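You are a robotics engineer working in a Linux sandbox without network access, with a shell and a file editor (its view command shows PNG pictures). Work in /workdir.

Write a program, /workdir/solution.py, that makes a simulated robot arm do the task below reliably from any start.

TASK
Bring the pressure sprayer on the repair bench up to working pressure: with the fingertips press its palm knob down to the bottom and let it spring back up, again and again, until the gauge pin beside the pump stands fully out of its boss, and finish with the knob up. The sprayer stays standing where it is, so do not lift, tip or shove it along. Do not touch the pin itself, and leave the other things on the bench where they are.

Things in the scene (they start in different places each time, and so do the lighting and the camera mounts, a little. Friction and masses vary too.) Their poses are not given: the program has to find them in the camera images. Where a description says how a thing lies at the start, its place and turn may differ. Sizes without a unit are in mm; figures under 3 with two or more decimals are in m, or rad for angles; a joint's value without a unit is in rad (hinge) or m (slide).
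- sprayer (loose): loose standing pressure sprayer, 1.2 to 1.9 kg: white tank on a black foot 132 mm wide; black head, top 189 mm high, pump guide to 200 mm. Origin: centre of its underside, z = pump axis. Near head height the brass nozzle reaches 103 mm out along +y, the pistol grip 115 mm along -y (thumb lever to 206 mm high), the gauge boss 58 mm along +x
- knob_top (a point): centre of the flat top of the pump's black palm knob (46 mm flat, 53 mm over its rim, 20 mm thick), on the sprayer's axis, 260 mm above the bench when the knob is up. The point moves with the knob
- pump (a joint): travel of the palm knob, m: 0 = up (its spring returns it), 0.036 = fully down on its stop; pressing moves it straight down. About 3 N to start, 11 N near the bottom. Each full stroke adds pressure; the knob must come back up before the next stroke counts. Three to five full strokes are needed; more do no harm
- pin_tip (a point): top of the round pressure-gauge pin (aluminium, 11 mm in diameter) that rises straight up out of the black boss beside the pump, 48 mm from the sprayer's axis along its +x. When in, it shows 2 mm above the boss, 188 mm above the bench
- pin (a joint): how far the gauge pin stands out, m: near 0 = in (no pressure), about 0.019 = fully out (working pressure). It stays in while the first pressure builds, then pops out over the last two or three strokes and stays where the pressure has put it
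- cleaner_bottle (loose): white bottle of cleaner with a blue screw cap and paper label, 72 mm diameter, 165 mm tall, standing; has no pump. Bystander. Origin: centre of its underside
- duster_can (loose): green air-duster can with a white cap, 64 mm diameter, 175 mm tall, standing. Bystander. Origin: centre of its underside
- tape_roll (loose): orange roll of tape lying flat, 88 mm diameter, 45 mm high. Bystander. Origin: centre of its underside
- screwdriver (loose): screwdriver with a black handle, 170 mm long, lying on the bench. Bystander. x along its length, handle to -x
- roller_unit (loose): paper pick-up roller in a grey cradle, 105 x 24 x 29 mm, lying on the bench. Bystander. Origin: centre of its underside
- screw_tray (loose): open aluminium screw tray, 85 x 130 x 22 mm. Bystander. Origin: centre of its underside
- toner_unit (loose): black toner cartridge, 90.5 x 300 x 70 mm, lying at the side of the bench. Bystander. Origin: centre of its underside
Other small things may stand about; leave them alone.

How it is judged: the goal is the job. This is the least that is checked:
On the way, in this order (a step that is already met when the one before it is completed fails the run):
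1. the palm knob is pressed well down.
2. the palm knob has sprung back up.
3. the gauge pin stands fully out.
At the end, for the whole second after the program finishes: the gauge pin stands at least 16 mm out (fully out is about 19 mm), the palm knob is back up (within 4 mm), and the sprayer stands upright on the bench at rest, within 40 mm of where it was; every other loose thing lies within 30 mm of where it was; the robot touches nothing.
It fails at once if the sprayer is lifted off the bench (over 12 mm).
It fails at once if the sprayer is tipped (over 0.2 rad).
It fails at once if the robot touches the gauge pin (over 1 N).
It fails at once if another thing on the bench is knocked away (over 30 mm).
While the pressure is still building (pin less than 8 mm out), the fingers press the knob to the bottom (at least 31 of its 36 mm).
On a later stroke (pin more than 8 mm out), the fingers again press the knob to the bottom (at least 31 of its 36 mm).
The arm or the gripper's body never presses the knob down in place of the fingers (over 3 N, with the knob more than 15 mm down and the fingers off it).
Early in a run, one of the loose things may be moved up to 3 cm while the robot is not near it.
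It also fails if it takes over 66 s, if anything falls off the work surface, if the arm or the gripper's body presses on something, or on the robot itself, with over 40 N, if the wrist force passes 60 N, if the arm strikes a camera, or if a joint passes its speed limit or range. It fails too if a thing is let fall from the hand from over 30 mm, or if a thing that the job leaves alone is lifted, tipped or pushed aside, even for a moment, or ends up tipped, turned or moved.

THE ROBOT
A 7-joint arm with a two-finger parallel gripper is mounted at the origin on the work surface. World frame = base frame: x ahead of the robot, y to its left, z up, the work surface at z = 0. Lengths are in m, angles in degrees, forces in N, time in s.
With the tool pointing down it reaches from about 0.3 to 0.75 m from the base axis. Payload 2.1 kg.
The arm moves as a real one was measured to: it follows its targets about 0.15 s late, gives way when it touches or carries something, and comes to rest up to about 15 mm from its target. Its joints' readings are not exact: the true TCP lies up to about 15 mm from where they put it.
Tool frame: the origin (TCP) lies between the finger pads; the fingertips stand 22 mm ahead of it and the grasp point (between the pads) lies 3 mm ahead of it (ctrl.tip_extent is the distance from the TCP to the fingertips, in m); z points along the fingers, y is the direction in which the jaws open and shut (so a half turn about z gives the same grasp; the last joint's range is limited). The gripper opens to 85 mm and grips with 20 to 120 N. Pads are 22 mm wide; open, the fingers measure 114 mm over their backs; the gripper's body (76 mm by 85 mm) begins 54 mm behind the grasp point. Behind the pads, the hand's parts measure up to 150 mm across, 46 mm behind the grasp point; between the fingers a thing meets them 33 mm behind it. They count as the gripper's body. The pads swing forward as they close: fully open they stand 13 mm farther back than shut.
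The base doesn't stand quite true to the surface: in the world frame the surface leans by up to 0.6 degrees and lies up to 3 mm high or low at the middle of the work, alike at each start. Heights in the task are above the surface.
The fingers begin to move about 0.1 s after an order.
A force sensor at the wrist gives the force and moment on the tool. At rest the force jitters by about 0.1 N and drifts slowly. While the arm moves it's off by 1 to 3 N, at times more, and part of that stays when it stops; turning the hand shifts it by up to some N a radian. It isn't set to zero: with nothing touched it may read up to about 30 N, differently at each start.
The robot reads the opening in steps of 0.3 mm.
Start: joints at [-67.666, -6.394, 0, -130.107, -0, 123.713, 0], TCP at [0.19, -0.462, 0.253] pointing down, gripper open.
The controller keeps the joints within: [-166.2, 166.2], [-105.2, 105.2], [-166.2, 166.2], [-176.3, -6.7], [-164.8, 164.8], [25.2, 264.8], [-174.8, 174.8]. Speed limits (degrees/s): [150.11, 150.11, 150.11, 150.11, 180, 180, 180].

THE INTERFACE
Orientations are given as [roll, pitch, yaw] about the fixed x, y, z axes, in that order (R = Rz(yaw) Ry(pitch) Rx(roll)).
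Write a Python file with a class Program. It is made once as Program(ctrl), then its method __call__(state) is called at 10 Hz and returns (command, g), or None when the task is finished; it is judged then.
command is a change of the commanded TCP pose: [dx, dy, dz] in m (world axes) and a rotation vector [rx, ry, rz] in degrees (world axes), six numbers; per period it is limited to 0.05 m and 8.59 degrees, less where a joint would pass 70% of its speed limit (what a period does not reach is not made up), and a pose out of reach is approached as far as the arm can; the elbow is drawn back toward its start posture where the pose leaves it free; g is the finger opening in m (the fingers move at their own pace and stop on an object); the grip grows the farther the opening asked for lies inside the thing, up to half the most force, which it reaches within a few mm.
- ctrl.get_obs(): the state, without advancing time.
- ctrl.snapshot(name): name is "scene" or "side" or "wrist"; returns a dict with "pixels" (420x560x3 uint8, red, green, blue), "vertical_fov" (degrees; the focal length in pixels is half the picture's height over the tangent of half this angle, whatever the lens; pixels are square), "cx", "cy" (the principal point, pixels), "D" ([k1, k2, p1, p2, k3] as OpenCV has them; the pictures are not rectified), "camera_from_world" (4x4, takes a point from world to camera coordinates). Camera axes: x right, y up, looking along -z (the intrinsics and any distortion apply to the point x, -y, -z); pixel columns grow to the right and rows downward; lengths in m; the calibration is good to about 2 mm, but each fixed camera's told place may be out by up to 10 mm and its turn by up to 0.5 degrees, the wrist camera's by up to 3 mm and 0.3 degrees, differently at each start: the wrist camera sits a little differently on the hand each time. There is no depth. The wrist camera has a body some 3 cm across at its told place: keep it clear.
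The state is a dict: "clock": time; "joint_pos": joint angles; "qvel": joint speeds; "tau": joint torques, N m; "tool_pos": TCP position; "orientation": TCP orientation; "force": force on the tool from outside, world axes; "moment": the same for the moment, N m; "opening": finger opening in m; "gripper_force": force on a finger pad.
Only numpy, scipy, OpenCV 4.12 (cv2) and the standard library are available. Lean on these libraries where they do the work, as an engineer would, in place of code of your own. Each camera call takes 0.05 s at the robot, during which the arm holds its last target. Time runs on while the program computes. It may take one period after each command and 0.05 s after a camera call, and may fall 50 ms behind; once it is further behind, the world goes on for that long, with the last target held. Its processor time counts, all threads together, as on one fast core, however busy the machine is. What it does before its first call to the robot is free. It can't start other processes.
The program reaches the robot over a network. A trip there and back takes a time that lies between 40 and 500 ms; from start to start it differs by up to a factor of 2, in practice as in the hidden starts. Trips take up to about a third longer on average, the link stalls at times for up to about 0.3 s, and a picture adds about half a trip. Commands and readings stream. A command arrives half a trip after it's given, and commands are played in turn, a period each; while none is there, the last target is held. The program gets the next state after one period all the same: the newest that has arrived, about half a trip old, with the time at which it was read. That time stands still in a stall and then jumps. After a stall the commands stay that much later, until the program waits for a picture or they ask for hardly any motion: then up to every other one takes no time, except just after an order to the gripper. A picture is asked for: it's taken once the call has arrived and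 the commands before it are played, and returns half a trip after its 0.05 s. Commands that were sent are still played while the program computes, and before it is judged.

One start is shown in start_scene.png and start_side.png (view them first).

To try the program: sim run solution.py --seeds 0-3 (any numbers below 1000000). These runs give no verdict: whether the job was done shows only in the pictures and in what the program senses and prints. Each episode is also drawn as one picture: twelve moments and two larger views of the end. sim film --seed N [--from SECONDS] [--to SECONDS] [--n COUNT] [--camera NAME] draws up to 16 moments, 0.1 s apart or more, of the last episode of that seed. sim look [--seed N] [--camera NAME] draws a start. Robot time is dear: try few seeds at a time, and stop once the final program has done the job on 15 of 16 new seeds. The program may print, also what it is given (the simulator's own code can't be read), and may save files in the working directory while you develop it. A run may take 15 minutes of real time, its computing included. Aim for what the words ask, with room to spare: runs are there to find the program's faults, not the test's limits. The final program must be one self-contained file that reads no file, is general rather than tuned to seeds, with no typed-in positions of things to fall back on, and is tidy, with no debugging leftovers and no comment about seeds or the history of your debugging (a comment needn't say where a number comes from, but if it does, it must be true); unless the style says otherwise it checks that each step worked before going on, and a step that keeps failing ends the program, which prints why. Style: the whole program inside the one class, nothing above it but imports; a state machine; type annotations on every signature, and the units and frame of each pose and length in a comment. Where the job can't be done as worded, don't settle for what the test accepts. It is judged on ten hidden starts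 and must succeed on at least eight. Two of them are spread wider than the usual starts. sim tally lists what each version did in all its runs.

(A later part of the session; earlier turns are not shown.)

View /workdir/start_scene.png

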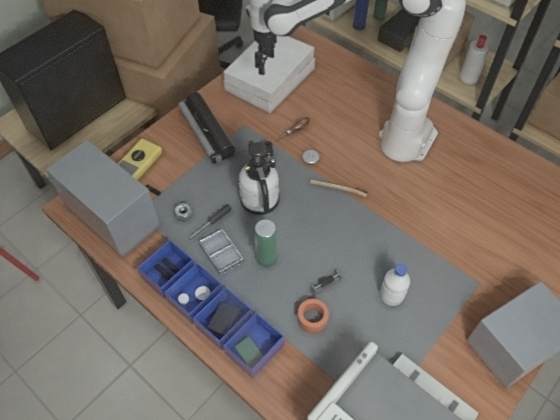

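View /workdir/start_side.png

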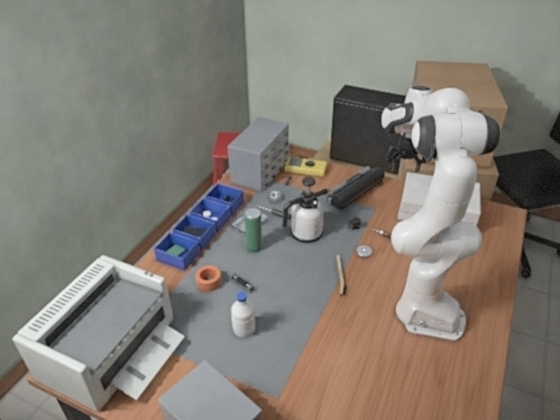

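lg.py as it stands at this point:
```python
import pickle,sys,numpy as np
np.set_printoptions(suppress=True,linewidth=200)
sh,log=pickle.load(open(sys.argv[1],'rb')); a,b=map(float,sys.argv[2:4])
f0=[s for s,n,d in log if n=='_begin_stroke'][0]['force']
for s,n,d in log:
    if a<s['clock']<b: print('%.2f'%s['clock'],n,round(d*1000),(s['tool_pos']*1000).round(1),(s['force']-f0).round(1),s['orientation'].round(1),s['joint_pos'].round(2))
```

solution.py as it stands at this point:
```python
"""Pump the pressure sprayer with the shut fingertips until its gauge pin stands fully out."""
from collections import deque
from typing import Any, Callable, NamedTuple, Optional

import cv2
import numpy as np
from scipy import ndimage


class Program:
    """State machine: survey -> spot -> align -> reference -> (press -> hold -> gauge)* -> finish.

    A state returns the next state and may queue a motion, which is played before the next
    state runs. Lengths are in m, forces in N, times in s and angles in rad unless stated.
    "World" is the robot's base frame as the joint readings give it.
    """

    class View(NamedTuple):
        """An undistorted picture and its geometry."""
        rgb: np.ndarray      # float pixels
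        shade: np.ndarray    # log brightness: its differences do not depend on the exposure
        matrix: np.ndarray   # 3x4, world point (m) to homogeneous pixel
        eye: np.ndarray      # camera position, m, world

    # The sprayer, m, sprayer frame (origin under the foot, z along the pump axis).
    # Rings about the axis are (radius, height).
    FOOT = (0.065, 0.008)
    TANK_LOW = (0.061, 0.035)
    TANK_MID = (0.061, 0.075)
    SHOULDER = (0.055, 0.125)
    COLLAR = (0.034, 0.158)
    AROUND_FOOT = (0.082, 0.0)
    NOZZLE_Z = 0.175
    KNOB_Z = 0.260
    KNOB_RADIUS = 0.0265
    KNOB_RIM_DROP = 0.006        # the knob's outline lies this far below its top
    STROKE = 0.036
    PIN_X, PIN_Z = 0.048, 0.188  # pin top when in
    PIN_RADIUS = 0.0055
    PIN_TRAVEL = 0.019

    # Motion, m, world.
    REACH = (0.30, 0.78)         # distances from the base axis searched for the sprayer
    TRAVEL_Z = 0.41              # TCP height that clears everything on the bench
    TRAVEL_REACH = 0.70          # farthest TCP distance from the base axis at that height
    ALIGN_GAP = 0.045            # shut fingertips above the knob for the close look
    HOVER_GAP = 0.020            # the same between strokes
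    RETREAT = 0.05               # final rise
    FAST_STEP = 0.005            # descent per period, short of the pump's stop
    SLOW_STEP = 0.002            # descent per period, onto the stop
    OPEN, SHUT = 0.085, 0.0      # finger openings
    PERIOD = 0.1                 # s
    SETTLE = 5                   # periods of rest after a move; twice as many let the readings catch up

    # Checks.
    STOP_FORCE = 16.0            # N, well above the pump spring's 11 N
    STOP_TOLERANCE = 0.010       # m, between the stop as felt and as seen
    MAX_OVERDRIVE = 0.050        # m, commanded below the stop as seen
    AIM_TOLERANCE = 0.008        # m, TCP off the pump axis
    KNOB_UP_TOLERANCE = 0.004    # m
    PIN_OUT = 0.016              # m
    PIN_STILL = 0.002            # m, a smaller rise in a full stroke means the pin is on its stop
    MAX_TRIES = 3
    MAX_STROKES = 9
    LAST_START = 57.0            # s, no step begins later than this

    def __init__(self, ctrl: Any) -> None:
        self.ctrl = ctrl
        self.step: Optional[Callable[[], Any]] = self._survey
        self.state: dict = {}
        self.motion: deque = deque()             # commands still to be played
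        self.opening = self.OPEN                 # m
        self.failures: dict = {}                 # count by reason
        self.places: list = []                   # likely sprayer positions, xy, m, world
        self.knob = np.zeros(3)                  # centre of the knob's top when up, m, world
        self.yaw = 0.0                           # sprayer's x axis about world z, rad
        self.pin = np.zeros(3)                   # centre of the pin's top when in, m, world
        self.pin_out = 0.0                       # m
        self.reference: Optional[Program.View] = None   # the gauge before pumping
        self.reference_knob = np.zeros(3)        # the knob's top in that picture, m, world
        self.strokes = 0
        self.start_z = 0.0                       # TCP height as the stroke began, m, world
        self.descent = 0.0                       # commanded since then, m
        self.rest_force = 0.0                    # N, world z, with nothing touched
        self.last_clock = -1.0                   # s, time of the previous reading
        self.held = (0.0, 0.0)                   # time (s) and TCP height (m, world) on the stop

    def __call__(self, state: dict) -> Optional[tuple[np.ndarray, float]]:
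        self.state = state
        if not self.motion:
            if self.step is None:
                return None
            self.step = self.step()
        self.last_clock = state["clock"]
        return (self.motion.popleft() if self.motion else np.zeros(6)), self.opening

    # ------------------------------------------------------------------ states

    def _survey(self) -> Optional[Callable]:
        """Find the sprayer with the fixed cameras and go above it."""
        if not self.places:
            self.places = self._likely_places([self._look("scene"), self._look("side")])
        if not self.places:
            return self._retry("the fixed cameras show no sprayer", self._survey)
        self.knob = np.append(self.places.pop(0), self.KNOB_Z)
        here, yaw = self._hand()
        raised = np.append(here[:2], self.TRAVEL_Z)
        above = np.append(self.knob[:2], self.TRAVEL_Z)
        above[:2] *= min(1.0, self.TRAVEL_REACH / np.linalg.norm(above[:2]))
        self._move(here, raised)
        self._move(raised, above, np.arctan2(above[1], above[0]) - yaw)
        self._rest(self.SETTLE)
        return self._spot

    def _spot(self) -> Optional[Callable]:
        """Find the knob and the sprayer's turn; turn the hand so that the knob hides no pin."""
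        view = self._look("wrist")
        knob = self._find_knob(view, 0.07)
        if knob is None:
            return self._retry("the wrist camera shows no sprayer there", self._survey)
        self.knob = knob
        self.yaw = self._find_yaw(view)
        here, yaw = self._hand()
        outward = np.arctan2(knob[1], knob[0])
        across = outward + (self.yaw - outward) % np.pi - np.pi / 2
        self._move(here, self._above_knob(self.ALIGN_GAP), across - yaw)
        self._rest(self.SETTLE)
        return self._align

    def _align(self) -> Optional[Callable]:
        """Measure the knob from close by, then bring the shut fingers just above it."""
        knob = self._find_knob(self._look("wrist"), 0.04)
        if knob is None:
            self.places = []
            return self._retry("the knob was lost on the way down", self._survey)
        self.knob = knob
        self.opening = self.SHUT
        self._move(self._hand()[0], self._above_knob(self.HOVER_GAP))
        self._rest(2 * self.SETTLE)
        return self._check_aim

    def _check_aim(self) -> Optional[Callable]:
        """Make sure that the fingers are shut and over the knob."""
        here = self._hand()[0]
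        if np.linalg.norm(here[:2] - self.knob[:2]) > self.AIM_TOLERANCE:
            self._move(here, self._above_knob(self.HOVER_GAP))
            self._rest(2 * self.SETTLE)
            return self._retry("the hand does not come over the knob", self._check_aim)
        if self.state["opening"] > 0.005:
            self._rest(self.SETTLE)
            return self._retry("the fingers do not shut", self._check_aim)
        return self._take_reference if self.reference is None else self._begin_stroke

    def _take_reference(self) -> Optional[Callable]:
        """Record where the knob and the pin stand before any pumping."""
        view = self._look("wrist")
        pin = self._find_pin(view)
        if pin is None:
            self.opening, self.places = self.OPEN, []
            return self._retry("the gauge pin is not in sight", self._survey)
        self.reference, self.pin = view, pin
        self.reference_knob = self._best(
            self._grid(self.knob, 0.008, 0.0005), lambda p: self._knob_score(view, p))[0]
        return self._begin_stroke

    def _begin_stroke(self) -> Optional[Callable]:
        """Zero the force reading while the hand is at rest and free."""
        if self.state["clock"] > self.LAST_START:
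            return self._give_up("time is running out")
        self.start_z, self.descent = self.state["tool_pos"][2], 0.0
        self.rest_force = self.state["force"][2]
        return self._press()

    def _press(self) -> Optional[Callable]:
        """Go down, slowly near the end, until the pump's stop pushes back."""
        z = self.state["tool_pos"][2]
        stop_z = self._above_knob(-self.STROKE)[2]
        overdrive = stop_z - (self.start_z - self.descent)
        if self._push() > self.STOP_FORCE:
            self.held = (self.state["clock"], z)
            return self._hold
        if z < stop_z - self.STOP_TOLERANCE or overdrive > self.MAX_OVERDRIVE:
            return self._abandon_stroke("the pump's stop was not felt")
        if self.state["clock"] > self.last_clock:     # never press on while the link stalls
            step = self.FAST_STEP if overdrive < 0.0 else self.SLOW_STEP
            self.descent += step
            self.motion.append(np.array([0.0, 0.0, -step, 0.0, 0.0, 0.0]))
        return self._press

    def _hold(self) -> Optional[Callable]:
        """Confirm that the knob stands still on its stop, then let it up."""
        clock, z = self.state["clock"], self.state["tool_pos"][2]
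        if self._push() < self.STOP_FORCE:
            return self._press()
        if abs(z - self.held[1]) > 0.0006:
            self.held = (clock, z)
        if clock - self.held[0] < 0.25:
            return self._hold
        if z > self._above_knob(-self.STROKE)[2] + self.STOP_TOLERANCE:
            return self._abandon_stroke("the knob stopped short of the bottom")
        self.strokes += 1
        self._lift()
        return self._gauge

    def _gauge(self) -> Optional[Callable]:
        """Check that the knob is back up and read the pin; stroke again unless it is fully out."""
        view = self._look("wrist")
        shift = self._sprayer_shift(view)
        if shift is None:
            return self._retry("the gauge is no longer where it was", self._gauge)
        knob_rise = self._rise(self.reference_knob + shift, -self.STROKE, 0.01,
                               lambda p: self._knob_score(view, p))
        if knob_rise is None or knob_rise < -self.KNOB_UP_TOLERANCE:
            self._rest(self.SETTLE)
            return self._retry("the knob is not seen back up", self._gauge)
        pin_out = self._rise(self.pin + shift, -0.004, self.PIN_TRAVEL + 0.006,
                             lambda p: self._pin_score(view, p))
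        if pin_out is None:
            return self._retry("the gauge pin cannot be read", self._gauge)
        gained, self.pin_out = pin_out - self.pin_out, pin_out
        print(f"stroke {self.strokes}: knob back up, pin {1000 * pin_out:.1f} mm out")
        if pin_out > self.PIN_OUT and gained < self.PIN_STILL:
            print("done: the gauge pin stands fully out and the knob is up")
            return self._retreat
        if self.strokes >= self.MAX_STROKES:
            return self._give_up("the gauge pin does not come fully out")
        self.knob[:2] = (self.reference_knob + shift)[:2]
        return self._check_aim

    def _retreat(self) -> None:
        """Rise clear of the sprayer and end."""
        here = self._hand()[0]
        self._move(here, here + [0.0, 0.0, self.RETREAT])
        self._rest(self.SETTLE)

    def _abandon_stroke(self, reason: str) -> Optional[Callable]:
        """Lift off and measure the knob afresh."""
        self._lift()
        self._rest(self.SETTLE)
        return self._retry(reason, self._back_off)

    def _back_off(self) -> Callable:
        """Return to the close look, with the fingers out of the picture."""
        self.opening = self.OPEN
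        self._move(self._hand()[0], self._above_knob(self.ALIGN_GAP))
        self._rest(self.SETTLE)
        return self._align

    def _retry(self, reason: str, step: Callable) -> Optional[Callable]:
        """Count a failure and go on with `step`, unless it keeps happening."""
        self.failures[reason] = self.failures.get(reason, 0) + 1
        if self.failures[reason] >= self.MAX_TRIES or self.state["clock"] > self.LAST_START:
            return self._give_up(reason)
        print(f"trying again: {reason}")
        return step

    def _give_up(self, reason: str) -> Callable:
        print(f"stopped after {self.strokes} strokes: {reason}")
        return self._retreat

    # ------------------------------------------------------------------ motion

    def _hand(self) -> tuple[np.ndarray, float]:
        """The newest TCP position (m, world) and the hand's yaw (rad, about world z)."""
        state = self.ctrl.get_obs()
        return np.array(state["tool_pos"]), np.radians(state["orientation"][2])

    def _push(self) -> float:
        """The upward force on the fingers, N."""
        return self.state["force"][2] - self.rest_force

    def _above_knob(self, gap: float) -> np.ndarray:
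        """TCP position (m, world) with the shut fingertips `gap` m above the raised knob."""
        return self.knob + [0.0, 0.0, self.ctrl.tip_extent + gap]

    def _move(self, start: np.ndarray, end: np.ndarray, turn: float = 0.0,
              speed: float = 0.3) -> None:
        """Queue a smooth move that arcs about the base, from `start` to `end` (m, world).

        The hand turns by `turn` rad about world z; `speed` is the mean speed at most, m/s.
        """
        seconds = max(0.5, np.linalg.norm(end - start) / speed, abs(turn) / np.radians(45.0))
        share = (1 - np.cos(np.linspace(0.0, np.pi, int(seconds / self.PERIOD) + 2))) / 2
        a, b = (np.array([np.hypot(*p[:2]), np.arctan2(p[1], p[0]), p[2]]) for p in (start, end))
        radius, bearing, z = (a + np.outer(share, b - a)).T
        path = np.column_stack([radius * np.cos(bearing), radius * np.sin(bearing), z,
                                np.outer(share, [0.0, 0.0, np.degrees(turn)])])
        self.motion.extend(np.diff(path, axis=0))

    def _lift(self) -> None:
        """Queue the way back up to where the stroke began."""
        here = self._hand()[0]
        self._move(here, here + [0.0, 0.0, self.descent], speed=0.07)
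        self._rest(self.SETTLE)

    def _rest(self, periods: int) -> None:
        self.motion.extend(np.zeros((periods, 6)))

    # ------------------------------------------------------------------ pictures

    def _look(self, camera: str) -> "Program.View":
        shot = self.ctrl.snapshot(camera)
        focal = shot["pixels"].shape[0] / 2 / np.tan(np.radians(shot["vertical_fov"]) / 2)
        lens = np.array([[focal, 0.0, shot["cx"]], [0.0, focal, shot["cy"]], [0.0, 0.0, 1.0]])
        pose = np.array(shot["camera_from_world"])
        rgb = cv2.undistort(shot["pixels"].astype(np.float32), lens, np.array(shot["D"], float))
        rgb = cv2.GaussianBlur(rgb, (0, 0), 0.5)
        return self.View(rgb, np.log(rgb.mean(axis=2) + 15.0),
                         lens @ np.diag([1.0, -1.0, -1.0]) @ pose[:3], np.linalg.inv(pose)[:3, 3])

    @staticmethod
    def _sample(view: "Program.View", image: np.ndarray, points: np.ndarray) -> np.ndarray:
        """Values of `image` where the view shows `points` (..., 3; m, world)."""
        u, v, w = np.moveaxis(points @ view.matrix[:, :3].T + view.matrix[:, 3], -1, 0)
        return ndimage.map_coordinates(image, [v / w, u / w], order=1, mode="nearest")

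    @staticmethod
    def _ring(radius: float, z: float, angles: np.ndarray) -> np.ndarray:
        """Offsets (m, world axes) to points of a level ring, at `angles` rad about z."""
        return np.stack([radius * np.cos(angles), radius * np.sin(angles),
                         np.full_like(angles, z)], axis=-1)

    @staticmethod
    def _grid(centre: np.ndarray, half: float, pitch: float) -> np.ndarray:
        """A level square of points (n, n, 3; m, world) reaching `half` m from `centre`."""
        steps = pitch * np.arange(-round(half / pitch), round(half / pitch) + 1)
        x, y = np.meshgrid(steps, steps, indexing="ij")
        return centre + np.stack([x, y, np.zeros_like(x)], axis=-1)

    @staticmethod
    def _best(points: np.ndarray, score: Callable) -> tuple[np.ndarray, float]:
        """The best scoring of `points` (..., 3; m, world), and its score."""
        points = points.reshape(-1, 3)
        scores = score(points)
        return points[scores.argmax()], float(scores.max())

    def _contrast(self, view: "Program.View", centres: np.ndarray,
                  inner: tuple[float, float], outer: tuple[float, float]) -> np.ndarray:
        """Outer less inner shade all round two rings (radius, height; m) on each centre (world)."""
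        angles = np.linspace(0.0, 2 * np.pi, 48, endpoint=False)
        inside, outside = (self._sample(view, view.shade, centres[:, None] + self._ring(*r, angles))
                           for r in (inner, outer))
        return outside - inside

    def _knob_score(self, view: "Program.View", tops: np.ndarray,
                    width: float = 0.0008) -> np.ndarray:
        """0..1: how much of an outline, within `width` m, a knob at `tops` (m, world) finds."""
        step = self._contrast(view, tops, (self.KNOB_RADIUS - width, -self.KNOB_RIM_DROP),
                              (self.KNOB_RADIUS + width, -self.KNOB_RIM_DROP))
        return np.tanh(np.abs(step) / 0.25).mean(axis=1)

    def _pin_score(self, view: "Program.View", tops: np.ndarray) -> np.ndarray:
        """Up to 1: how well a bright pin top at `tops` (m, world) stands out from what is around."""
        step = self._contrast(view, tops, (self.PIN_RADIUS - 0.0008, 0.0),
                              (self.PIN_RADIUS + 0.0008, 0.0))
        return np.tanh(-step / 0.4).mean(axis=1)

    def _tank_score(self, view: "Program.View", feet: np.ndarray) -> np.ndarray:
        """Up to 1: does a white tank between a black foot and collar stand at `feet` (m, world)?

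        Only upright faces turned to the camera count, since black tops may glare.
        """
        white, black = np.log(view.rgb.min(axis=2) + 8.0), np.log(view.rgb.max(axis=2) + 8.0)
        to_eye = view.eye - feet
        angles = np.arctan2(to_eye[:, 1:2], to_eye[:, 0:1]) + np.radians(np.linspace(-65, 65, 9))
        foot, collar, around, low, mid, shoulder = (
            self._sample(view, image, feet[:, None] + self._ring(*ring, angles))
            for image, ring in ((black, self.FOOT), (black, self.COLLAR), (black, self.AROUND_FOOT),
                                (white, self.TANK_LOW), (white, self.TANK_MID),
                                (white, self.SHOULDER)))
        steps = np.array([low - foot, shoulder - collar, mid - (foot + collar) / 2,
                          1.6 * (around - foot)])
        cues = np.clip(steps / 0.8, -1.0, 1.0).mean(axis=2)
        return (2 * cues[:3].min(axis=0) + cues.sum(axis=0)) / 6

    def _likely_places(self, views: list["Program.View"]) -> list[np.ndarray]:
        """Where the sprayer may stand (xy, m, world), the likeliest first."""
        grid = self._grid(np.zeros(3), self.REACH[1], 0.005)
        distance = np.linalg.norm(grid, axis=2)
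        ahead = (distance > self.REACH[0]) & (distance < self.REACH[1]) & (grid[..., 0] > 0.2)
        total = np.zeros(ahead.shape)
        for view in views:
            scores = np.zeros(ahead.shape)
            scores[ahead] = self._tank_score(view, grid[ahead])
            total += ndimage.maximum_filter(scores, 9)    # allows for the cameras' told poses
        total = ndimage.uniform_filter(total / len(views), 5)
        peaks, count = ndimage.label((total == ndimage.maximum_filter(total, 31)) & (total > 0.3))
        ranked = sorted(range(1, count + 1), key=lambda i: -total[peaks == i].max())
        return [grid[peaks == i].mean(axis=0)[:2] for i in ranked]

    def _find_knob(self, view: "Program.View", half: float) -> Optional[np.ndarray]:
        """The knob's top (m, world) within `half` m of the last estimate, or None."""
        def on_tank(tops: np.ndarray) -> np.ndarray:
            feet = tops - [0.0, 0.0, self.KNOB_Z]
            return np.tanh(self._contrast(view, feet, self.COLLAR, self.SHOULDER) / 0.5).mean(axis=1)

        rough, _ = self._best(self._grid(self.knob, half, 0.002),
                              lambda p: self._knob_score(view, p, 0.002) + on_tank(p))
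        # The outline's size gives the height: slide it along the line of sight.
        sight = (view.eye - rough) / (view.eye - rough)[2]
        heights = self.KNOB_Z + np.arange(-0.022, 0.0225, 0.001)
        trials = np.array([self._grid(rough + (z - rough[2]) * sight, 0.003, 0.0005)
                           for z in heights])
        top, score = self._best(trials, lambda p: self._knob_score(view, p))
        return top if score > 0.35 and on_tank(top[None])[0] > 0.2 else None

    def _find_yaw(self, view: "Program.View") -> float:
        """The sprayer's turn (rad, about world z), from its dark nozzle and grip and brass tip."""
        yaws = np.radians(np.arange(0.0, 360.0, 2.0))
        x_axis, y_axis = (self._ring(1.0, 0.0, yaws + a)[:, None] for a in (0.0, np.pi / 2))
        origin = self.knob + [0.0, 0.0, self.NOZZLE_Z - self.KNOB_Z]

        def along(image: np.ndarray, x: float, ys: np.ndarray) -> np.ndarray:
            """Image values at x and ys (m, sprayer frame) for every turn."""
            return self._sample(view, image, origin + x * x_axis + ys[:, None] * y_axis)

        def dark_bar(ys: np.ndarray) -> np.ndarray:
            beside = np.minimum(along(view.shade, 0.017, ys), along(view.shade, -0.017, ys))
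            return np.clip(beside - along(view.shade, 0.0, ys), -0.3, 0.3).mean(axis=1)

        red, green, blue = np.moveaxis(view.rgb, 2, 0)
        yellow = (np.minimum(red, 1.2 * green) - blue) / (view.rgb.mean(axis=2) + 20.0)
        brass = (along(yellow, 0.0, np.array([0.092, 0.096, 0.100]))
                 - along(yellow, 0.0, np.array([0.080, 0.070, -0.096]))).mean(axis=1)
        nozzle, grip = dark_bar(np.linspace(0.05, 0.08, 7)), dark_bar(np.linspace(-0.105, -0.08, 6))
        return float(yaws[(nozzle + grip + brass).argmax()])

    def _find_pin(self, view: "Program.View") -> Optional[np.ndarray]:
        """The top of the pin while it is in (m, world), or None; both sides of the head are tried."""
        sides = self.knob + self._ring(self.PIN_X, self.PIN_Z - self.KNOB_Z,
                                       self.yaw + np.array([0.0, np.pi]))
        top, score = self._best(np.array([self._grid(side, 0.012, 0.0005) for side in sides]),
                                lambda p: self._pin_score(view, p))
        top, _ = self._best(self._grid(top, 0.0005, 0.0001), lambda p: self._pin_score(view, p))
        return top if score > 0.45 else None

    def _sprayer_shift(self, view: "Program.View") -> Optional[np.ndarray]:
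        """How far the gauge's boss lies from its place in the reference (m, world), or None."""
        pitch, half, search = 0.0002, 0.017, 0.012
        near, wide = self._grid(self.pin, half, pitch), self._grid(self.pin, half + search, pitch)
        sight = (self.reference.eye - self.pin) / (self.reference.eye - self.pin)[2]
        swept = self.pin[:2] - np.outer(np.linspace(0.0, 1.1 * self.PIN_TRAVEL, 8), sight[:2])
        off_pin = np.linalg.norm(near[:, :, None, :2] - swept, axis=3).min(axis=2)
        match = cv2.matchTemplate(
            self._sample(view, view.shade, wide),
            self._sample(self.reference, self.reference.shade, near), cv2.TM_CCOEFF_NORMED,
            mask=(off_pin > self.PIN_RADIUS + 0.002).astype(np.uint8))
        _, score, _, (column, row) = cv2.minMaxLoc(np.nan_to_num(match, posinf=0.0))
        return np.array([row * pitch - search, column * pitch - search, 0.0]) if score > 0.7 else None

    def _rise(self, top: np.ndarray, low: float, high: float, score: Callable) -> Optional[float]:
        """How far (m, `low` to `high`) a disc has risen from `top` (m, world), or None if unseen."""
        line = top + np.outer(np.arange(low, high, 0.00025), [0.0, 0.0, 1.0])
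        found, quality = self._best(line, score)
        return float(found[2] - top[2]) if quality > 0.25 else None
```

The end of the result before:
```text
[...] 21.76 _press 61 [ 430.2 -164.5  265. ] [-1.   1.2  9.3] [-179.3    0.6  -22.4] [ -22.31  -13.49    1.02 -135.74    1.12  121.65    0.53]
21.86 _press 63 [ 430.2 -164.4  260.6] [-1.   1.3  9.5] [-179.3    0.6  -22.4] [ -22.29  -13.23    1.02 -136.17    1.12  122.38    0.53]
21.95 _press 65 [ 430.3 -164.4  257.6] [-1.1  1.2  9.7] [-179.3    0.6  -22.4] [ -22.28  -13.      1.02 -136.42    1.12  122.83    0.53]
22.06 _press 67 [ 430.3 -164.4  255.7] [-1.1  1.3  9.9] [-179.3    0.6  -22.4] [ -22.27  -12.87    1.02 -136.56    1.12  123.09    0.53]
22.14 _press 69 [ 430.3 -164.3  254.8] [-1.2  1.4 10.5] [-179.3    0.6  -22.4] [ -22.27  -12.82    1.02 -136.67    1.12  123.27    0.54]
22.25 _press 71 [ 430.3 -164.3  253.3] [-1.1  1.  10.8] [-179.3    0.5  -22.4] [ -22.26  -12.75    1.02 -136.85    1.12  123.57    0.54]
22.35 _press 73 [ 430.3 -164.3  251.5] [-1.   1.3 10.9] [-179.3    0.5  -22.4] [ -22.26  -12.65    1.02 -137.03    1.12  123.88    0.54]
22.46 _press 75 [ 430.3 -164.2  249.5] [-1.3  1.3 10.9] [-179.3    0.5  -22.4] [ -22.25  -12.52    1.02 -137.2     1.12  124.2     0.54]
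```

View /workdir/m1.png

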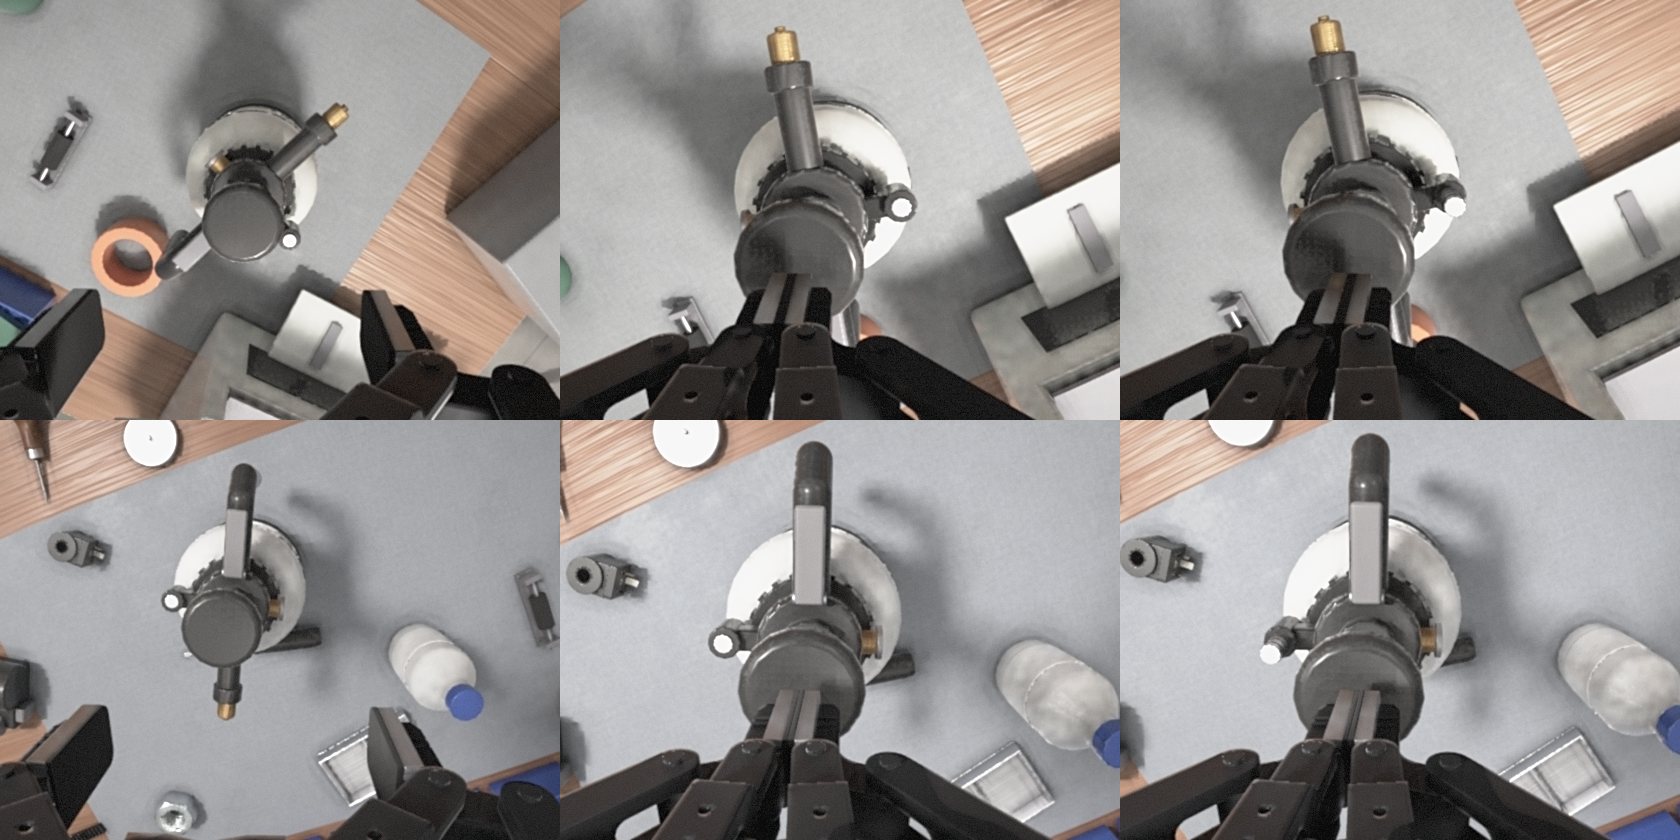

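```bash
cd /workdir; python3 - <<'E'
s=open('solution.py').read()
s=s.replace('''    OPEN, SHUT''','''    SWERVE = 0.005               # joint friction puts a rising hand this much farther out
    OPEN, SHUT''')
s=s.replace('''    PIN_OUT = 0.016              # m
''','''    PIN_OUT = 0.014              # m as read; the reading can be a few mm short
''')
s=s.replace('''        self.rest_force = 0.0 ''','''        self.drawn_in = np.zeros(6)              # command that offset the swerve, m, world
        self.rest_force = 0.0 ''')
s=s.replace('''        self.rest_force = self.state["force"][2]
        return self._press()
''','''        self.rest_force = self.state["force"][2]
        self.motion.append(-self.drawn_in)
        return self._press
''')
s=s.replace('''        """Queue the way back up to where the stroke began."""
        here = self._hand()[0]
        self._move(here, here + [0.0, 0.0, self.descent], speed=0.07)
''','''        """Queue the way back up, drawn in toward the base so as not to drag the sprayer."""
        here = self._hand()[0]
        self.drawn_in[:2] = -self.SWERVE * here[:2] / np.linalg.norm(here[:2])
        self._move(here, here + [0.0, 0.0, self.descent], speed=0.07)
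        for period in range(3):
            self.motion[period] += self.drawn_in / 3
''')
s=s.replace('''        self.knob = knob
        self.opening = self.SHUT
''','''        self.knob = knob
        self.opening, self.drawn_in = self.SHUT, np.zeros(6)
''')
s=s.replace('''                                       self.yaw + np.array([0.0, np.pi]))
        top, score = self._best(np.array([self._grid(side, 0.012, 0.0005) for side in sides]),''','''                                       self.yaw + np.radians([-10, 10, 170, 190]))
        top, score = self._best(np.array([self._grid(side, 0.010, 0.0005) for side in sides]),''')
open('solution.py','w').write(s)
E
cat solution.py wrap.txt > dev.py; sim run dev.py --seeds 109,1,113
cat > lat.py <<'E'
import pickle,sys,numpy as np
for f in sys.argv[1:]:
    sh,log=pickle.load(open(f,'rb')); f0=[s for s,n,d in log if n=='_begin_stroke'][0]['force']
    F=np.array([s['force']-f0 for s,n,d in log]); N=np.array([n for s,n,d in log]); P=np.array([s['tool_pos'] for s,n,d in log]); u=P[:,:2]/np.linalg.norm(P[:,:2],axis=1)[:,None]
    r=(F[:,:2]*u).sum(1); t=F[:,1]*u[:,0]-F[:,0]*u[:,1]; o=''
    for n in ('_press','_gauge'):
        m=(N==n)&(F[:,2]>1.5)&(F[:,2]<11); o+=' %s radial %.1f..%.1f tang %.1f..%.1f'%(n,r[m].min(),r[m].max(),t[m].min(),t[m].max())
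    print(f,o)
E
python3 lat.py $(ls -t d/r*)
```

```text
seed 109: ran (37.05 s, 0.36 s of it while the program computed)
  peaks (forces smoothed over 0.04 s; joint_speed as a share of its limit): {'wrist_N': 26.07, 'joint_speed': 0.35}
  printed:
    stroke 1: knob back up, pin 0.5 mm out
    stroke 2: knob back up, pin 0.5 mm out
    stroke 3: knob back up, pin 1.0 mm out
    stroke 4: knob back up, pin 11.5 mm out
    stroke 5: knob back up, pin 17.8 mm out
    stroke 6: knob back up, pin 17.8 mm out
    done: the gauge pin stands fully out and the knob is up
    431_-163 z 0.260 pin r 0.0502 moved [0.4 0.6 0. ] q [1.28, 0.82, 1.32, 0.95, 0.95, 0.96, 0.84, 0.87, 0.95, 0.88, 0.95, 0.89, 0.96, 0.88, 0.71, 0.87, 0.63, 0.87, 0.63]
    ['-2,1,3.0/22N', '-2,-1,3.1/18N', '-2,-0,3.1/18N', '-2,-0,3.0/21N', '-1,-0,3.0/20N', '-1,0,2.9/25N']
seed 1: ran (34.16 s, 0.37 s of it while the program computed)
  peaks (forces smoothed over 0.04 s; joint_speed as a share of its limit): {'wrist_N': 22.39, 'joint_speed': 0.35}
  printed:
    stroke 1: knob back up, pin 1.5 mm out
    stroke 2: knob back up, pin 2.3 mm out
    stroke 3: knob back up, pin 13.3 mm out
    stroke 4: knob back up, pin 19.3 mm out
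    stroke 5: knob back up, pin 19.5 mm out
    done: the gauge pin stands fully out and the knob is up
    592_292 z 0.262 pin r 0.0506 moved [-0.8  0.6  0. ] q [1.21, 0.69, 1.19, 0.85, 0.94, 0.95, 0.72, 0.75, 0.93, 0.75, 0.94, 0.75, 0.84, 0.75, 0.83, 0.75, 0.83]
    ['-0,0,3.7/21N', '-0,-1,3.8/20N', '-0,-1,3.8/21N', '-0,-1,3.8/19N', '-0,-1,3.7/22N']
seed 113: ran (33.67 s, 0.35 s of it while the program computed)
  peaks (forces smoothed over 0.04 s; joint_speed as a share of its limit): {'wrist_N': 22.74, 'joint_speed': 0.4}
  printed:
    stroke 1: knob back up, pin 0.3 mm out
    stroke 2: knob back up, pin 0.8 mm out
    stroke 3: knob back up, pin 11.8 mm out
    stroke 4: knob back up, pin 17.5 mm out
    stroke 5: knob back up, pin 17.5 mm out
    done: the gauge pin stands fully out and the knob is up
    576_-407 z 0.260 pin r 0.0499 moved [-0.6  0.6  0. ] q [1.37, 0.88, 1.31, 0.91, 0.95, 0.95, 0.78, 0.65, 0.59, 0.64, 0.7, 0.66, 0.83, 0.65, 0.81, 0.65, 0.8]
    ['-1,1,3.2/20N', '-2,1,3.2/23N', '-2,1,3.2/21N', '-2,1,3.3/19N', '-2,1,3.2/21N']
seed 1 drawn, picture: /workdir/pics/film_14_1.png
seed 109 drawn, picture: /workdir/pics/film_14_109.png
seed 113 drawn, picture: /workdir/pics/film_14_113.png
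3 run
d/r431_-163.pkl  _press radial -2.6..0.2 tang -0.5..1.7 _gauge radial -4.8..-0.7 tang -1.0..2.0
d/r576_-407.pkl  _press radial -1.5..1.6 tang -0.5..0.6 _gauge radial -4.4..0.3 tang -0.6..0.9
d/r592_292.pkl  _press radial -1.4..1.1 tang -0.7..0.7 _gauge radial -4.2..0.6 tang -0.9..0.8
d/r438_-166.pkl  _press radial -2.6..0.7 tang -0.5..1.7 _gauge radial -6.0..-1.5 tang -1.0..1.3
d/r545_-296.pkl  _press radial -1.5..1.4 tang -0.6..0.7 _gauge radial -5.0..-0.7 tang -0.9..0.7
d/r380_-360.pkl  _press radial -2.2..2.1 tang -0.5..1.1 _gauge radial -6.1..-1.1 tang -0.8..0.7
d/r545_303.pkl  _press radial -1.7..1.5 tang -0.2..0.9 _gauge radial -4.5..-1.7 tang -0.5..1.3
```

```bash
cd /workdir; python3 lg.py d/r431_-163.pkl 18 20.2 | cut -c1-90; cat > off2.py <<'E'
import pickle,glob,numpy as np,sys,io,contextlib,os
np.set_printoptions(precision=1,suppress=True)
def load(src):
    d={}; exec(src,d); return d['Program']
class C:
    tip_extent=.022
    def snapshot(s,n): return s.s
def ev(P,files):
  for f in files:
    sh,_=pickle.load(open(f,'rb')); c=C(); p=P(c)
    def V(s): c.s=s; return p._look('')
    p.knob=np.append(p._likely_places([V(sh[0][2]),V(sh[1][2])])[0],.26)
    v=V(sh[2][2]); p.knob=p._find_knob(v,.07); p.yaw=p._find_yaw(v); p.knob=p._find_knob(V(sh[3][2]),.04)
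    c.s=sh[4][2]; p._take_reference(); o=''
    for _,_,s in sh[5:]:
        v=V(s); d=p._sprayer_shift(v)
        if d is None: o+=' NONE'; continue
        r=p._rise(p.pin+d,-.004,.025,lambda q:p._pin_score(v,q)); k=p._rise(p.reference_knob+d,-.036,.01,lambda q:p._knob_score(v,q))
        o+=' | %.1f q%.2f k%.1f m%.2f'%(r*1e3,p._pin_score(v,(p.pin+d+[0,0,r])[None])[0],k*1e3,getattr(p,'m',0))
    print(f[2:],o)
if __name__=='__main__':
  s=open('solution.py').read().replace("        return np.array([row","        self.m=score\n        return np.array([row"); F=sorted(glob.glob('d/r*'))
  ev(load(s),F)
  for R in (.0125,):
    print(R); ev(load(s.replace("mask=(off_pin > self.PIN_RADIUS + 0.002)","mask=((off_pin > self.PIN_RADIUS + 0.002)&(np.linalg.norm(near-self.pin,axis=2)<%f))"%R)),F)
E
python3 off2.py
```

```text
18.01 _press 71 [ 430.3 -164.4  252.2] [-1.5  1.1 10.7] [-179.3    0.5  -22.4] [ -22.43  -
18.09 _press 73 [ 430.3 -164.4  250.7] [-1.4  1.1 11.1] [-179.3    0.5  -22.4] [ -22.43  -
18.19 _hold 73 [ 430.4 -164.4  249.1] [-3.9  2.5 18.6] [-179.3    0.5  -22.4] [ -22.42  -1
18.30 _hold 73 [ 430.4 -164.4  249.2] [-3.6  2.3 16.7] [-179.3    0.5  -22.5] [ -22.41  -1
18.41 _hold 73 [ 430.3 -164.4  249.1] [-3.5  2.2 18.1] [-179.3    0.5  -22.5] [ -22.4   -1
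18.51 _gauge 73 [ 430.3 -164.4  249.1] [-3.5  2.2 18.4] [-179.3    0.5  -22.5] [ -22.4   -
18.61 _gauge 73 [ 430.3 -164.4  249.1] [-3.7  2.2 18.3] [-179.3    0.5  -22.5] [ -22.4   -
18.71 _gauge 73 [ 430.3 -164.4  249.1] [-3.5  2.3 18.2] [-179.3    0.5  -22.5] [ -22.39  -
18.80 _gauge 73 [ 430.3 -164.4  249.1] [-3.7  2.1 18.3] [-179.3    0.5  -22.5] [ -22.39  -
18.89 _gauge 73 [ 430.4 -164.4  249.2] [-3.1  2.  15.4] [-179.3    0.5  -22.5] [ -22.39  -
19.01 _gauge 73 [ 430.4 -164.4  249.5] [-1.4  1.2  9.9] [-179.3    0.4  -22.5] [ -22.38  -
19.11 _gauge 73 [ 430.6 -164.5  251.1] [-3.9  1.6  7.2] [-179.3    0.2  -22.5] [ -22.38  -
19.20 _gauge 73 [ 430.4 -164.4  254.8] [-2.7  1.1  6.1] [-179.3   -0.1  -22.5] [ -22.38  -
19.31 _gauge 73 [ 430.1 -164.4  263.4] [-2.4  1.3  4.2] [-179.3   -0.5  -22.5] [ -22.38  -
19.41 _gauge 73 [ 429.9 -164.4  274.1] [-1.6  0.8  3.6] [-179.3   -0.9  -22.5] [ -22.38  -
19.51 _gauge 73 [ 429.8 -164.5  284.1] [-1.5  0.4  1.7] [-179.3   -1.   -22.5] [ -22.38  -
19.60 _gauge 73 [ 430.4 -164.8  290.9] [0.1 0.3 0.2] [-179.3   -1.2  -22.5] [ -22.38  -16.
19.69 _gauge 73 [ 431.2 -165.   295.1] [0.4 0.1 0.2] [-179.3   -1.2  -22.5] [ -22.38  -16.
19.81 _gauge 73 [ 431.8 -165.2  298.5] [-0.3 -0.  -0.2] [-179.3   -1.1  -22.4] [ -22.38  -
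19.91 _gauge 73 [ 431.8 -165.2  299.5] [-0.1  0.   0. ] [-179.3   -1.1  -22.4] [ -22.38  -
19.98 _gauge 73 [ 431.6 -165.1  299.5] [-0.1 -0.1 -0.2] [-179.3   -1.   -22.4] [ -22.38  -
20.10 _check_aim 73 [ 431.5 -165.1  299.5] [0.1 0.  0.1] [-179.3   -1.   -22.4] [ -22.38  
r380_-360.pkl  | 0.3 q0.96 k2.0 m1.00 | 0.8 q0.96 k1.5 m1.00 | 12.0 q0.69 k2.0 m0.98 | 18.5 q0.62 k1.8 m0.98 | 18.5 q0.62 k2.0 m0.98
r431_-163.pkl  | 0.5 q0.95 k0.0 m0.98 | 0.5 q0.95 k0.0 m0.98 | 1.0 q0.96 k0.0 m0.98 | 11.5 q0.71 k0.0 m0.96 | 17.8 q0.63 k-0.2 m0.97 | 17.8 q0.63 k0.8 m0.96
r438_-166.pkl  | 0.8 q0.95 k0.5 m0.99 | 0.5 q0.95 k0.0 m0.99 | 1.0 q0.96 k1.0 m0.99 | 12.0 q0.71 k0.3 m0.96 | 18.3 q0.62 k0.8 m0.96 | 18.5 q0.61 k0.5 m0.95
r545_-296.pkl  | 0.0 q0.92 k0.3 m0.99 | 0.3 q0.93 k0.3 m0.99 | 11.3 q0.92 k1.0 m0.98 | 17.0 q0.88 k0.8 m0.99 | 17.0 q0.88 k0.3 m0.99
r545_303.pkl  | 0.3 q0.96 k0.8 m0.99 | 4.8 q0.96 k0.5 m0.98 | 16.3 q0.60 k0.5 m0.97 | 16.3 q0.60 k0.0 m0.97
r576_-407.pkl  | 0.3 q0.59 k-0.7 m0.83 | 0.8 q0.70 k2.3 m0.84 | 11.8 q0.83 k1.8 m0.82 | 17.5 q0.81 k1.8 m0.83 | 17.5 q0.80 k2.0 m0.82
r592_292.pkl  | 1.5 q0.93 k1.5 m0.92 | 2.3 q0.94 k2.0 m0.91 | 13.3 q0.84 k1.8 m0.91 | 19.3 q0.83 k1.8 m0.91 | 19.5 q0.83 k1.8 m0.91
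0.0125
r380_-360.pkl  | -0.3 q0.96 k1.5 m1.00 | 0.8 q0.96 k1.5 m1.00 | 11.8 q0.69 k1.5 m0.97 | 18.3 q0.63 k1.5 m0.97 | 18.3 q0.63 k1.5 m0.97
r431_-163.pkl  | 0.5 q0.95 k-0.5 m0.99 | 0.5 q0.95 k-0.2 m0.99 | 0.8 q0.96 k-0.2 m0.99 | 11.3 q0.71 k-0.5 m0.96 | 17.5 q0.63 k-0.5 m0.97 | 17.5 q0.63 k-0.5 m0.95
r438_-166.pkl  | 0.5 q0.95 k0.3 m1.00 | 0.5 q0.95 k0.0 m0.99 | 1.0 q0.96 k1.0 m1.00 | 11.5 q0.71 k-0.2 m0.96 | 17.8 q0.62 k0.3 m0.96 | 17.8 q0.61 k-1.0 m0.96
r545_-296.pkl  | 0.5 q0.92 k0.0 m0.98 | 0.3 q0.93 k0.3 m0.99 | 11.3 q0.92 k1.0 m0.97 | 17.0 q0.88 k0.8 m0.97 | 17.0 q0.88 k0.3 m0.97
r545_303.pkl  | 0.3 q0.96 k0.8 m0.99 | 4.3 q0.96 k0.5 m0.94 | 15.8 q0.63 k1.8 m0.94 | 15.8 q0.63 k1.8 m0.94
r576_-407.pkl  | 0.5 q0.94 k1.0 m0.96 | 0.5 q0.95 k0.8 m0.97 | 11.5 q0.94 k0.5 m0.92 | 17.3 q0.92 k0.8 m0.92 | 17.3 q0.91 k1.0 m0.93
r592_292.pkl  | 1.0 q0.94 k1.3 m0.96 | 1.5 q0.95 k1.8 m0.95 | 12.5 q0.85 k1.5 m0.93 | 18.8 q0.83 k1.5 m0.94 | 18.8 q0.83 k1.5 m0.93
```

```bash
cd /workdir; python3 - <<'E'
s=open('solution.py').read()
def rep(a,b):
    global s
    assert s.count(a)==1,a
    s=s.replace(a,b)
a=s.index('    def _find_pin'); b=s.index('    def _rise')
s=s[:a]+'''    def _find_pin(self, view: "Program.View") -> Optional[np.ndarray]:
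        """The top of the pin while it is in (m, world), sought all round the head, or None."""
        axis = self.knob + [0.0, 0.0, self.PIN_Z - self.KNOB_Z]
        grid = self._grid(axis, self.PIN_X + 0.01, 0.0007)
        band = np.abs(np.linalg.norm(grid - axis, axis=2) - self.PIN_X) < 0.008
        top, _ = self._best(grid[band], lambda p: self._pin_score(view, p))
        top, score = self._best(self._grid(top, 0.0006, 0.0001), lambda p: self._pin_score(view, p))
        return top if score > 0.6 else None

    def _sprayer_shift(self, view: "Program.View") -> Optional[np.ndarray]:
        """How far the gauge's boss lies from its place in the reference (m, world), or None."""
        pitch, search = 0.0002, 0.010    # m, in the level plane of the boss's top
        half = self.BOSS_RADIUS + 0.0026
        near, wide = self._grid(self.pin, half, pitch), self._grid(self.pin, half + search, pitch)
        # Only the boss is compared, less what the rising pin comes to cover.
        sight = (self.reference.eye - self.pin) / (self.reference.eye - self.pin)[2]
        swept = self.pin[:2] - np.outer(np.linspace(0.0, 1.1 * self.PIN_TRAVEL, 8), sight[:2])
        off_pin = np.linalg.norm(near[:, :, None, :2] - swept, axis=3).min(axis=2)
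        mask = (off_pin > self.PIN_RADIUS + 0.002) & (np.linalg.norm(near - self.pin, axis=2) < half)
        match = cv2.matchTemplate(self._sample(view, view.shade, wide),
                                  self._sample(self.reference, self.reference.shade, near),
                                  cv2.TM_CCOEFF_NORMED, mask=mask.astype(np.uint8))
        _, score, _, (column, row) = cv2.minMaxLoc(np.nan_to_num(match, posinf=0.0))
        shift = np.array([row * pitch - search, column * pitch - search, 0.0])
        return shift if score > 0.7 else None

'''+s[b:]
a=s.index('    def _gauge'); b=s.index('    def _retreat')
s=s[:a]+'''    def _gauge(self) -> Optional[Callable]:
        """Check that the knob is back up and read the pin; stroke again unless it is fully out."""
        view = self._look("wrist")
        shift, before, self.pin_out = self._sprayer_shift(view), self.pin_out, None
        if shift is not None:
            self.knob[:2] = (self.reference_knob + shift)[:2]
            self.pin_out = self._rise(self.pin + shift, -0.004, self.PIN_TRAVEL + 0.006,
                                      lambda p: self._pin_score(view, p))
        knob_rise = self._rise(self.knob, -self.STROKE, 0.01, lambda p: self._knob_score(view, p))
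        if knob_rise is None or knob_rise < -self.KNOB_UP_TOLERANCE:
            return self._retry("the knob is not seen back up", self._back_off)
        reading = "not readable" if self.pin_out is None else f"{1000 * self.pin_out:.1f} mm out"
        print(f"stroke {self.strokes}: knob back up, pin {reading}")
        if (self.pin_out is not None and before is not None and self.pin_out > self.PIN_OUT
                and self.pin_out - before < self.PIN_STILL):
            print("done: the gauge pin stands fully out and the knob is up")
            return self._retreat
        if self.strokes >= self.MAX_STROKES:
            return self._give_up("the gauge pin is not seen fully out")
        return self._check_aim

'''+s[b:]
rep("        self.pin_out = 0.0                       # m\n","        self.pin_out: Optional[float] = 0.0      # m, last reading\n")
rep("    PIN_TRAVEL = 0.019\n","    PIN_TRAVEL = 0.019\n    BOSS_RADIUS = 0.010\n")
rep("MAX_STROKES = 9","MAX_STROKES = 8")
rep("self.opening, self.places = self.OPEN, []","self.opening, self.places = self.OPEN, [self.knob[:2]]")
rep("""            self.places = []
            return self._retry("the knob was lost""","""            self.places = [self.knob[:2]]
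            return self._retry("the knob was lost""")
rep("        self.yaw = 0.0                           # sprayer's x axis about world z, rad\n","")
rep("        self.yaw = self._find_yaw(view)\n","")
rep("(self.yaw - outward)","(self._find_yaw(view) - outward)")
rep("turn the hand so that the knob hides no pin.","turn the hand to see the pin beside the knob.")
rep("""        self.reference_knob = self._best(
            self._grid(self.knob, 0.008, 0.0005), lambda p: self._knob_score(view, p))[0]
""","""        self.reference_knob = self._best(
            self._grid(self.knob, 0.008, 0.0005), lambda p: self._knob_score(view, p))[0]
        self.knob = self.reference_knob.copy()
""")
open('solution.py','w').write(s)
E
python3 - <<'E'
from off2 import *
s=open('solution.py').read(); P=load(s); ev(P,sorted(glob.glob('d/r*')))
o=pickle.load(open('d/e730_-204.pkl','rb')); c=C(); p=P(c); c.s=o['w'][0][0]; p.knob=np.array([.73,-.205,.26]); print('no sprayer ->',p._find_knob(p._look(''),.07))
E
cat solution.py wrap.txt > dev.py; sim run dev.py --seeds 2000-2005 | grep -v 'knob back up, pin [0-9]\.'
```

```text
r380_-360.pkl  | -0.3 q0.96 k1.5 m0.00 | 0.5 q0.96 k1.3 m0.00 | 11.3 q0.69 k1.0 m0.00 | 18.3 q0.62 k1.5 m0.00 | 18.3 q0.63 k1.5 m0.00
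r431_-163.pkl  | 0.3 q0.95 k-0.5 m0.00 | 0.3 q0.95 k-0.2 m0.00 | 0.8 q0.96 k-0.2 m0.00 | 11.3 q0.71 k-0.5 m0.00 | 17.3 q0.63 k-0.5 m0.00 | 17.3 q0.63 k-0.5 m0.00
r438_-166.pkl  | 0.3 q0.95 k0.3 m0.00 | 0.3 q0.95 k0.0 m0.00 | 0.8 q0.96 k1.0 m0.00 | 11.3 q0.71 k-0.2 m0.00 | 17.5 q0.62 k0.3 m0.00 | 17.8 q0.61 k-1.0 m0.00
r545_-296.pkl  | 0.8 q0.92 k0.0 m0.00 | 0.5 q0.93 k0.3 m0.00 | 11.3 q0.92 k1.0 m0.00 | 17.0 q0.89 k0.8 m0.00 | 17.0 q0.89 k0.3 m0.00
r545_303.pkl  | 0.5 q0.96 k0.8 m0.00 | 4.5 q0.96 k0.5 m0.00 | 15.8 q0.64 k1.8 m0.00 | 15.8 q0.64 k1.8 m0.00
r576_-407.pkl  | 0.5 q0.94 k1.0 m0.00 | 0.5 q0.95 k0.8 m0.00 | 11.5 q0.94 k0.5 m0.00 | 17.3 q0.92 k0.8 m0.00 | 17.3 q0.91 k1.0 m0.00
r592_292.pkl  | 1.0 q0.94 k1.3 m0.00 | 1.3 q0.95 k1.8 m0.00 | 12.5 q0.85 k1.5 m0.00 | 18.5 q0.83 k1.5 m0.00 | 18.5 q0.83 k1.5 m0.00
no sprayer -> [ 0.8 -0.2  0.3]
seed 2000: ran (35.25 s, 0.35 s of it while the program computed)
  peaks (forces smoothed over 0.04 s; joint_speed as a share of its limit): {'wrist_N': 23.22, 'joint_speed': 0.35}
  printed:
    stroke 4: knob back up, pin 18.3 mm out
    stroke 5: knob back up, pin 18.3 mm out
    done: the gauge pin stands fully out and the knob is up
    630_270 z 0.264 pin r 0.0473 moved [-0.4  0.   0. ] q [1.23, 0.69, 1.27, 0.84, 0.88, 0.89, 0.71, 0.9, 0.68, 0.89, 0.68, 0.88, 0.67, 0.59, 0.68, 0.59, 0.68]
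    ['-2,-1,1.7/21N', '-2,-2,1.8/21N', '-2,-2,1.8/21N', '-2,-2,1.7/23N', '-2,-2,1.7/22N']
seed 2001: ran (38.52 s, 0.33 s of it while the program computed)
  peaks (forces smoothed over 0.04 s; joint_speed as a share of its limit): {'wrist_N': 25.89, 'joint_speed': 0.35}
  printed:
    stroke 5: knob back up, pin 18.3 mm out
    stroke 6: knob back up, pin 18.5 mm out
    done: the gauge pin stands fully out and the knob is up
    534_-38 z 0.261 pin r 0.0469 moved [0.  0.6 0. ] q [1.38, 0.87, 1.45, 0.93, 0.92, 0.93, 0.81, 0.92, 0.79, 0.92, 0.78, 0.92, 0.78, 0.8, 0.79, 0.56, 0.78, 0.56, 0.79]
    ['-3,-1,2.8/18N', '-0,-2,2.6/22N', '-1,-2,2.7/21N', '-1,-2,2.7/21N', '-1,-2,2.7/21N', '-1,-2,2.7/22N']
seed 2002: ran (37.97 s, 0.33 s of it while the program computed)
  peaks (forces smoothed over 0.04 s; joint_speed as a share of its limit): {'wrist_N': 22.45, 'joint_speed': 0.38}
  printed:
    stroke 4: knob back up, pin 11.8 mm out
    stroke 5: knob back up, pin 17.8 mm out
    stroke 6: knob back up, pin 17.8 mm out
    done: the gauge pin stands fully out and the knob is up
    624_42 z 0.261 pin r 0.0503 moved [0.2 0.6 0. ] q [1.34, 0.78, 1.35, 0.9, 0.95, 0.96, 0.77, 0.95, 0.8, 0.95, 0.8, 0.96, 0.78, 0.85, 0.77, 0.82, 0.78, 0.82, 0.79]
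    ['-2,-1,3.4/21N', '0,-1,3.5/20N', '0,-1,3.5/21N', '1,-1,3.6/19N', '0,-1,3.5/20N', '1,-1,3.5/22N']
seed 2003: ran (33.35 s, 0.33 s of it while the program computed)
  peaks (forces smoothed over 0.04 s; joint_speed as a share of its limit): {'wrist_N': 23.91, 'joint_speed': 0.37}
  printed:
    stroke 3: knob back up, pin 12.3 mm out
    stroke 4: knob back up, pin 18.8 mm out
    stroke 5: knob back up, pin 18.3 mm out
    done: the gauge pin stands fully out and the knob is up
    500_65 z 0.262 pin r 0.0473 moved [0.  0.6 0. ] q [1.3, 0.84, 1.31, 0.77, 0.88, 0.88, 0.75, 0.88, 0.71, 0.89, 0.7, 0.75, 0.71, 0.7, 0.71, 0.7, 0.72]
    ['-1,0,2.1/21N', '1,-0,2.2/17N', '1,-0,2.0/21N', '1,0,2.0/21N', '1,0,2.0/23N']
seed 2004: ran (36.63 s, 0.29 s of it while the program computed)
  peaks (forces smoothed over 0.04 s; joint_speed as a share of its limit): {'wrist_N': 23.9, 'joint_speed': 0.36}
  printed:
    stroke 5: knob back up, pin 17.3 mm out
    stroke 6: knob back up, pin 17.3 mm out
    done: the gauge pin stands fully out and the knob is up
    479_-88 z 0.257 pin r 0.0491 moved [0.4 0.6 0. ] q [1.31, 0.86, 1.37, 0.9, 0.95, 0.95, 0.8, 0.96, 0.77, 0.95, 0.76, 0.96, 0.75, 0.97, 0.75, 0.87, 0.76, 0.88, 0.75]
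    ['-1,-0,6.5/20N', '1,-2,6.4/22N', '2,-2,6.4/21N', '2,-2,6.3/23N', '2,-1,6.5/19N', '1,-1,6.3/24N']
seed 2005: ran (38.43 s, 0.31 s of it while the program computed)
  peaks (forces smoothed over 0.04 s; joint_speed as a share of its limit): {'wrist_N': 23.24, 'joint_speed': 0.35}
  printed:
    stroke 5: knob back up, pin 17.3 mm out
    stroke 6: knob back up, pin 17.3 mm out
    done: the gauge pin stands fully out and the knob is up
    548_13 z 0.262 pin r 0.0485 moved [0.  0.4 0. ] q [1.3, 0.8, 1.38, 0.91, 0.96, 0.96, 0.8, 0.96, 0.84, 0.96, 0.83, 0.96, 0.83, 0.95, 0.83, 0.73, 0.84, 0.73, 0.83]
    ['-0,0,2.0/21N', '2,-0,2.0/21N', '2,-0,2.0/21N', '2,-0,2.0/20N', '2,-0,2.0/21N', '2,-0,1.9/23N']
seed 2000 drawn, picture: /workdir/pics/film_20_2000.png
seed 2001 drawn, picture: /workdir/pics/film_20_2001.png
seed 2002 drawn, picture: /workdir/pics/film_20_2002.png
seed 2003 drawn, picture: /workdir/pics/film_20_2003.png
seed 2004 drawn, picture: /workdir/pics/film_20_2004.png
seed 2005 drawn, picture: /workdir/pics/film_20_2005.png
6 run
```

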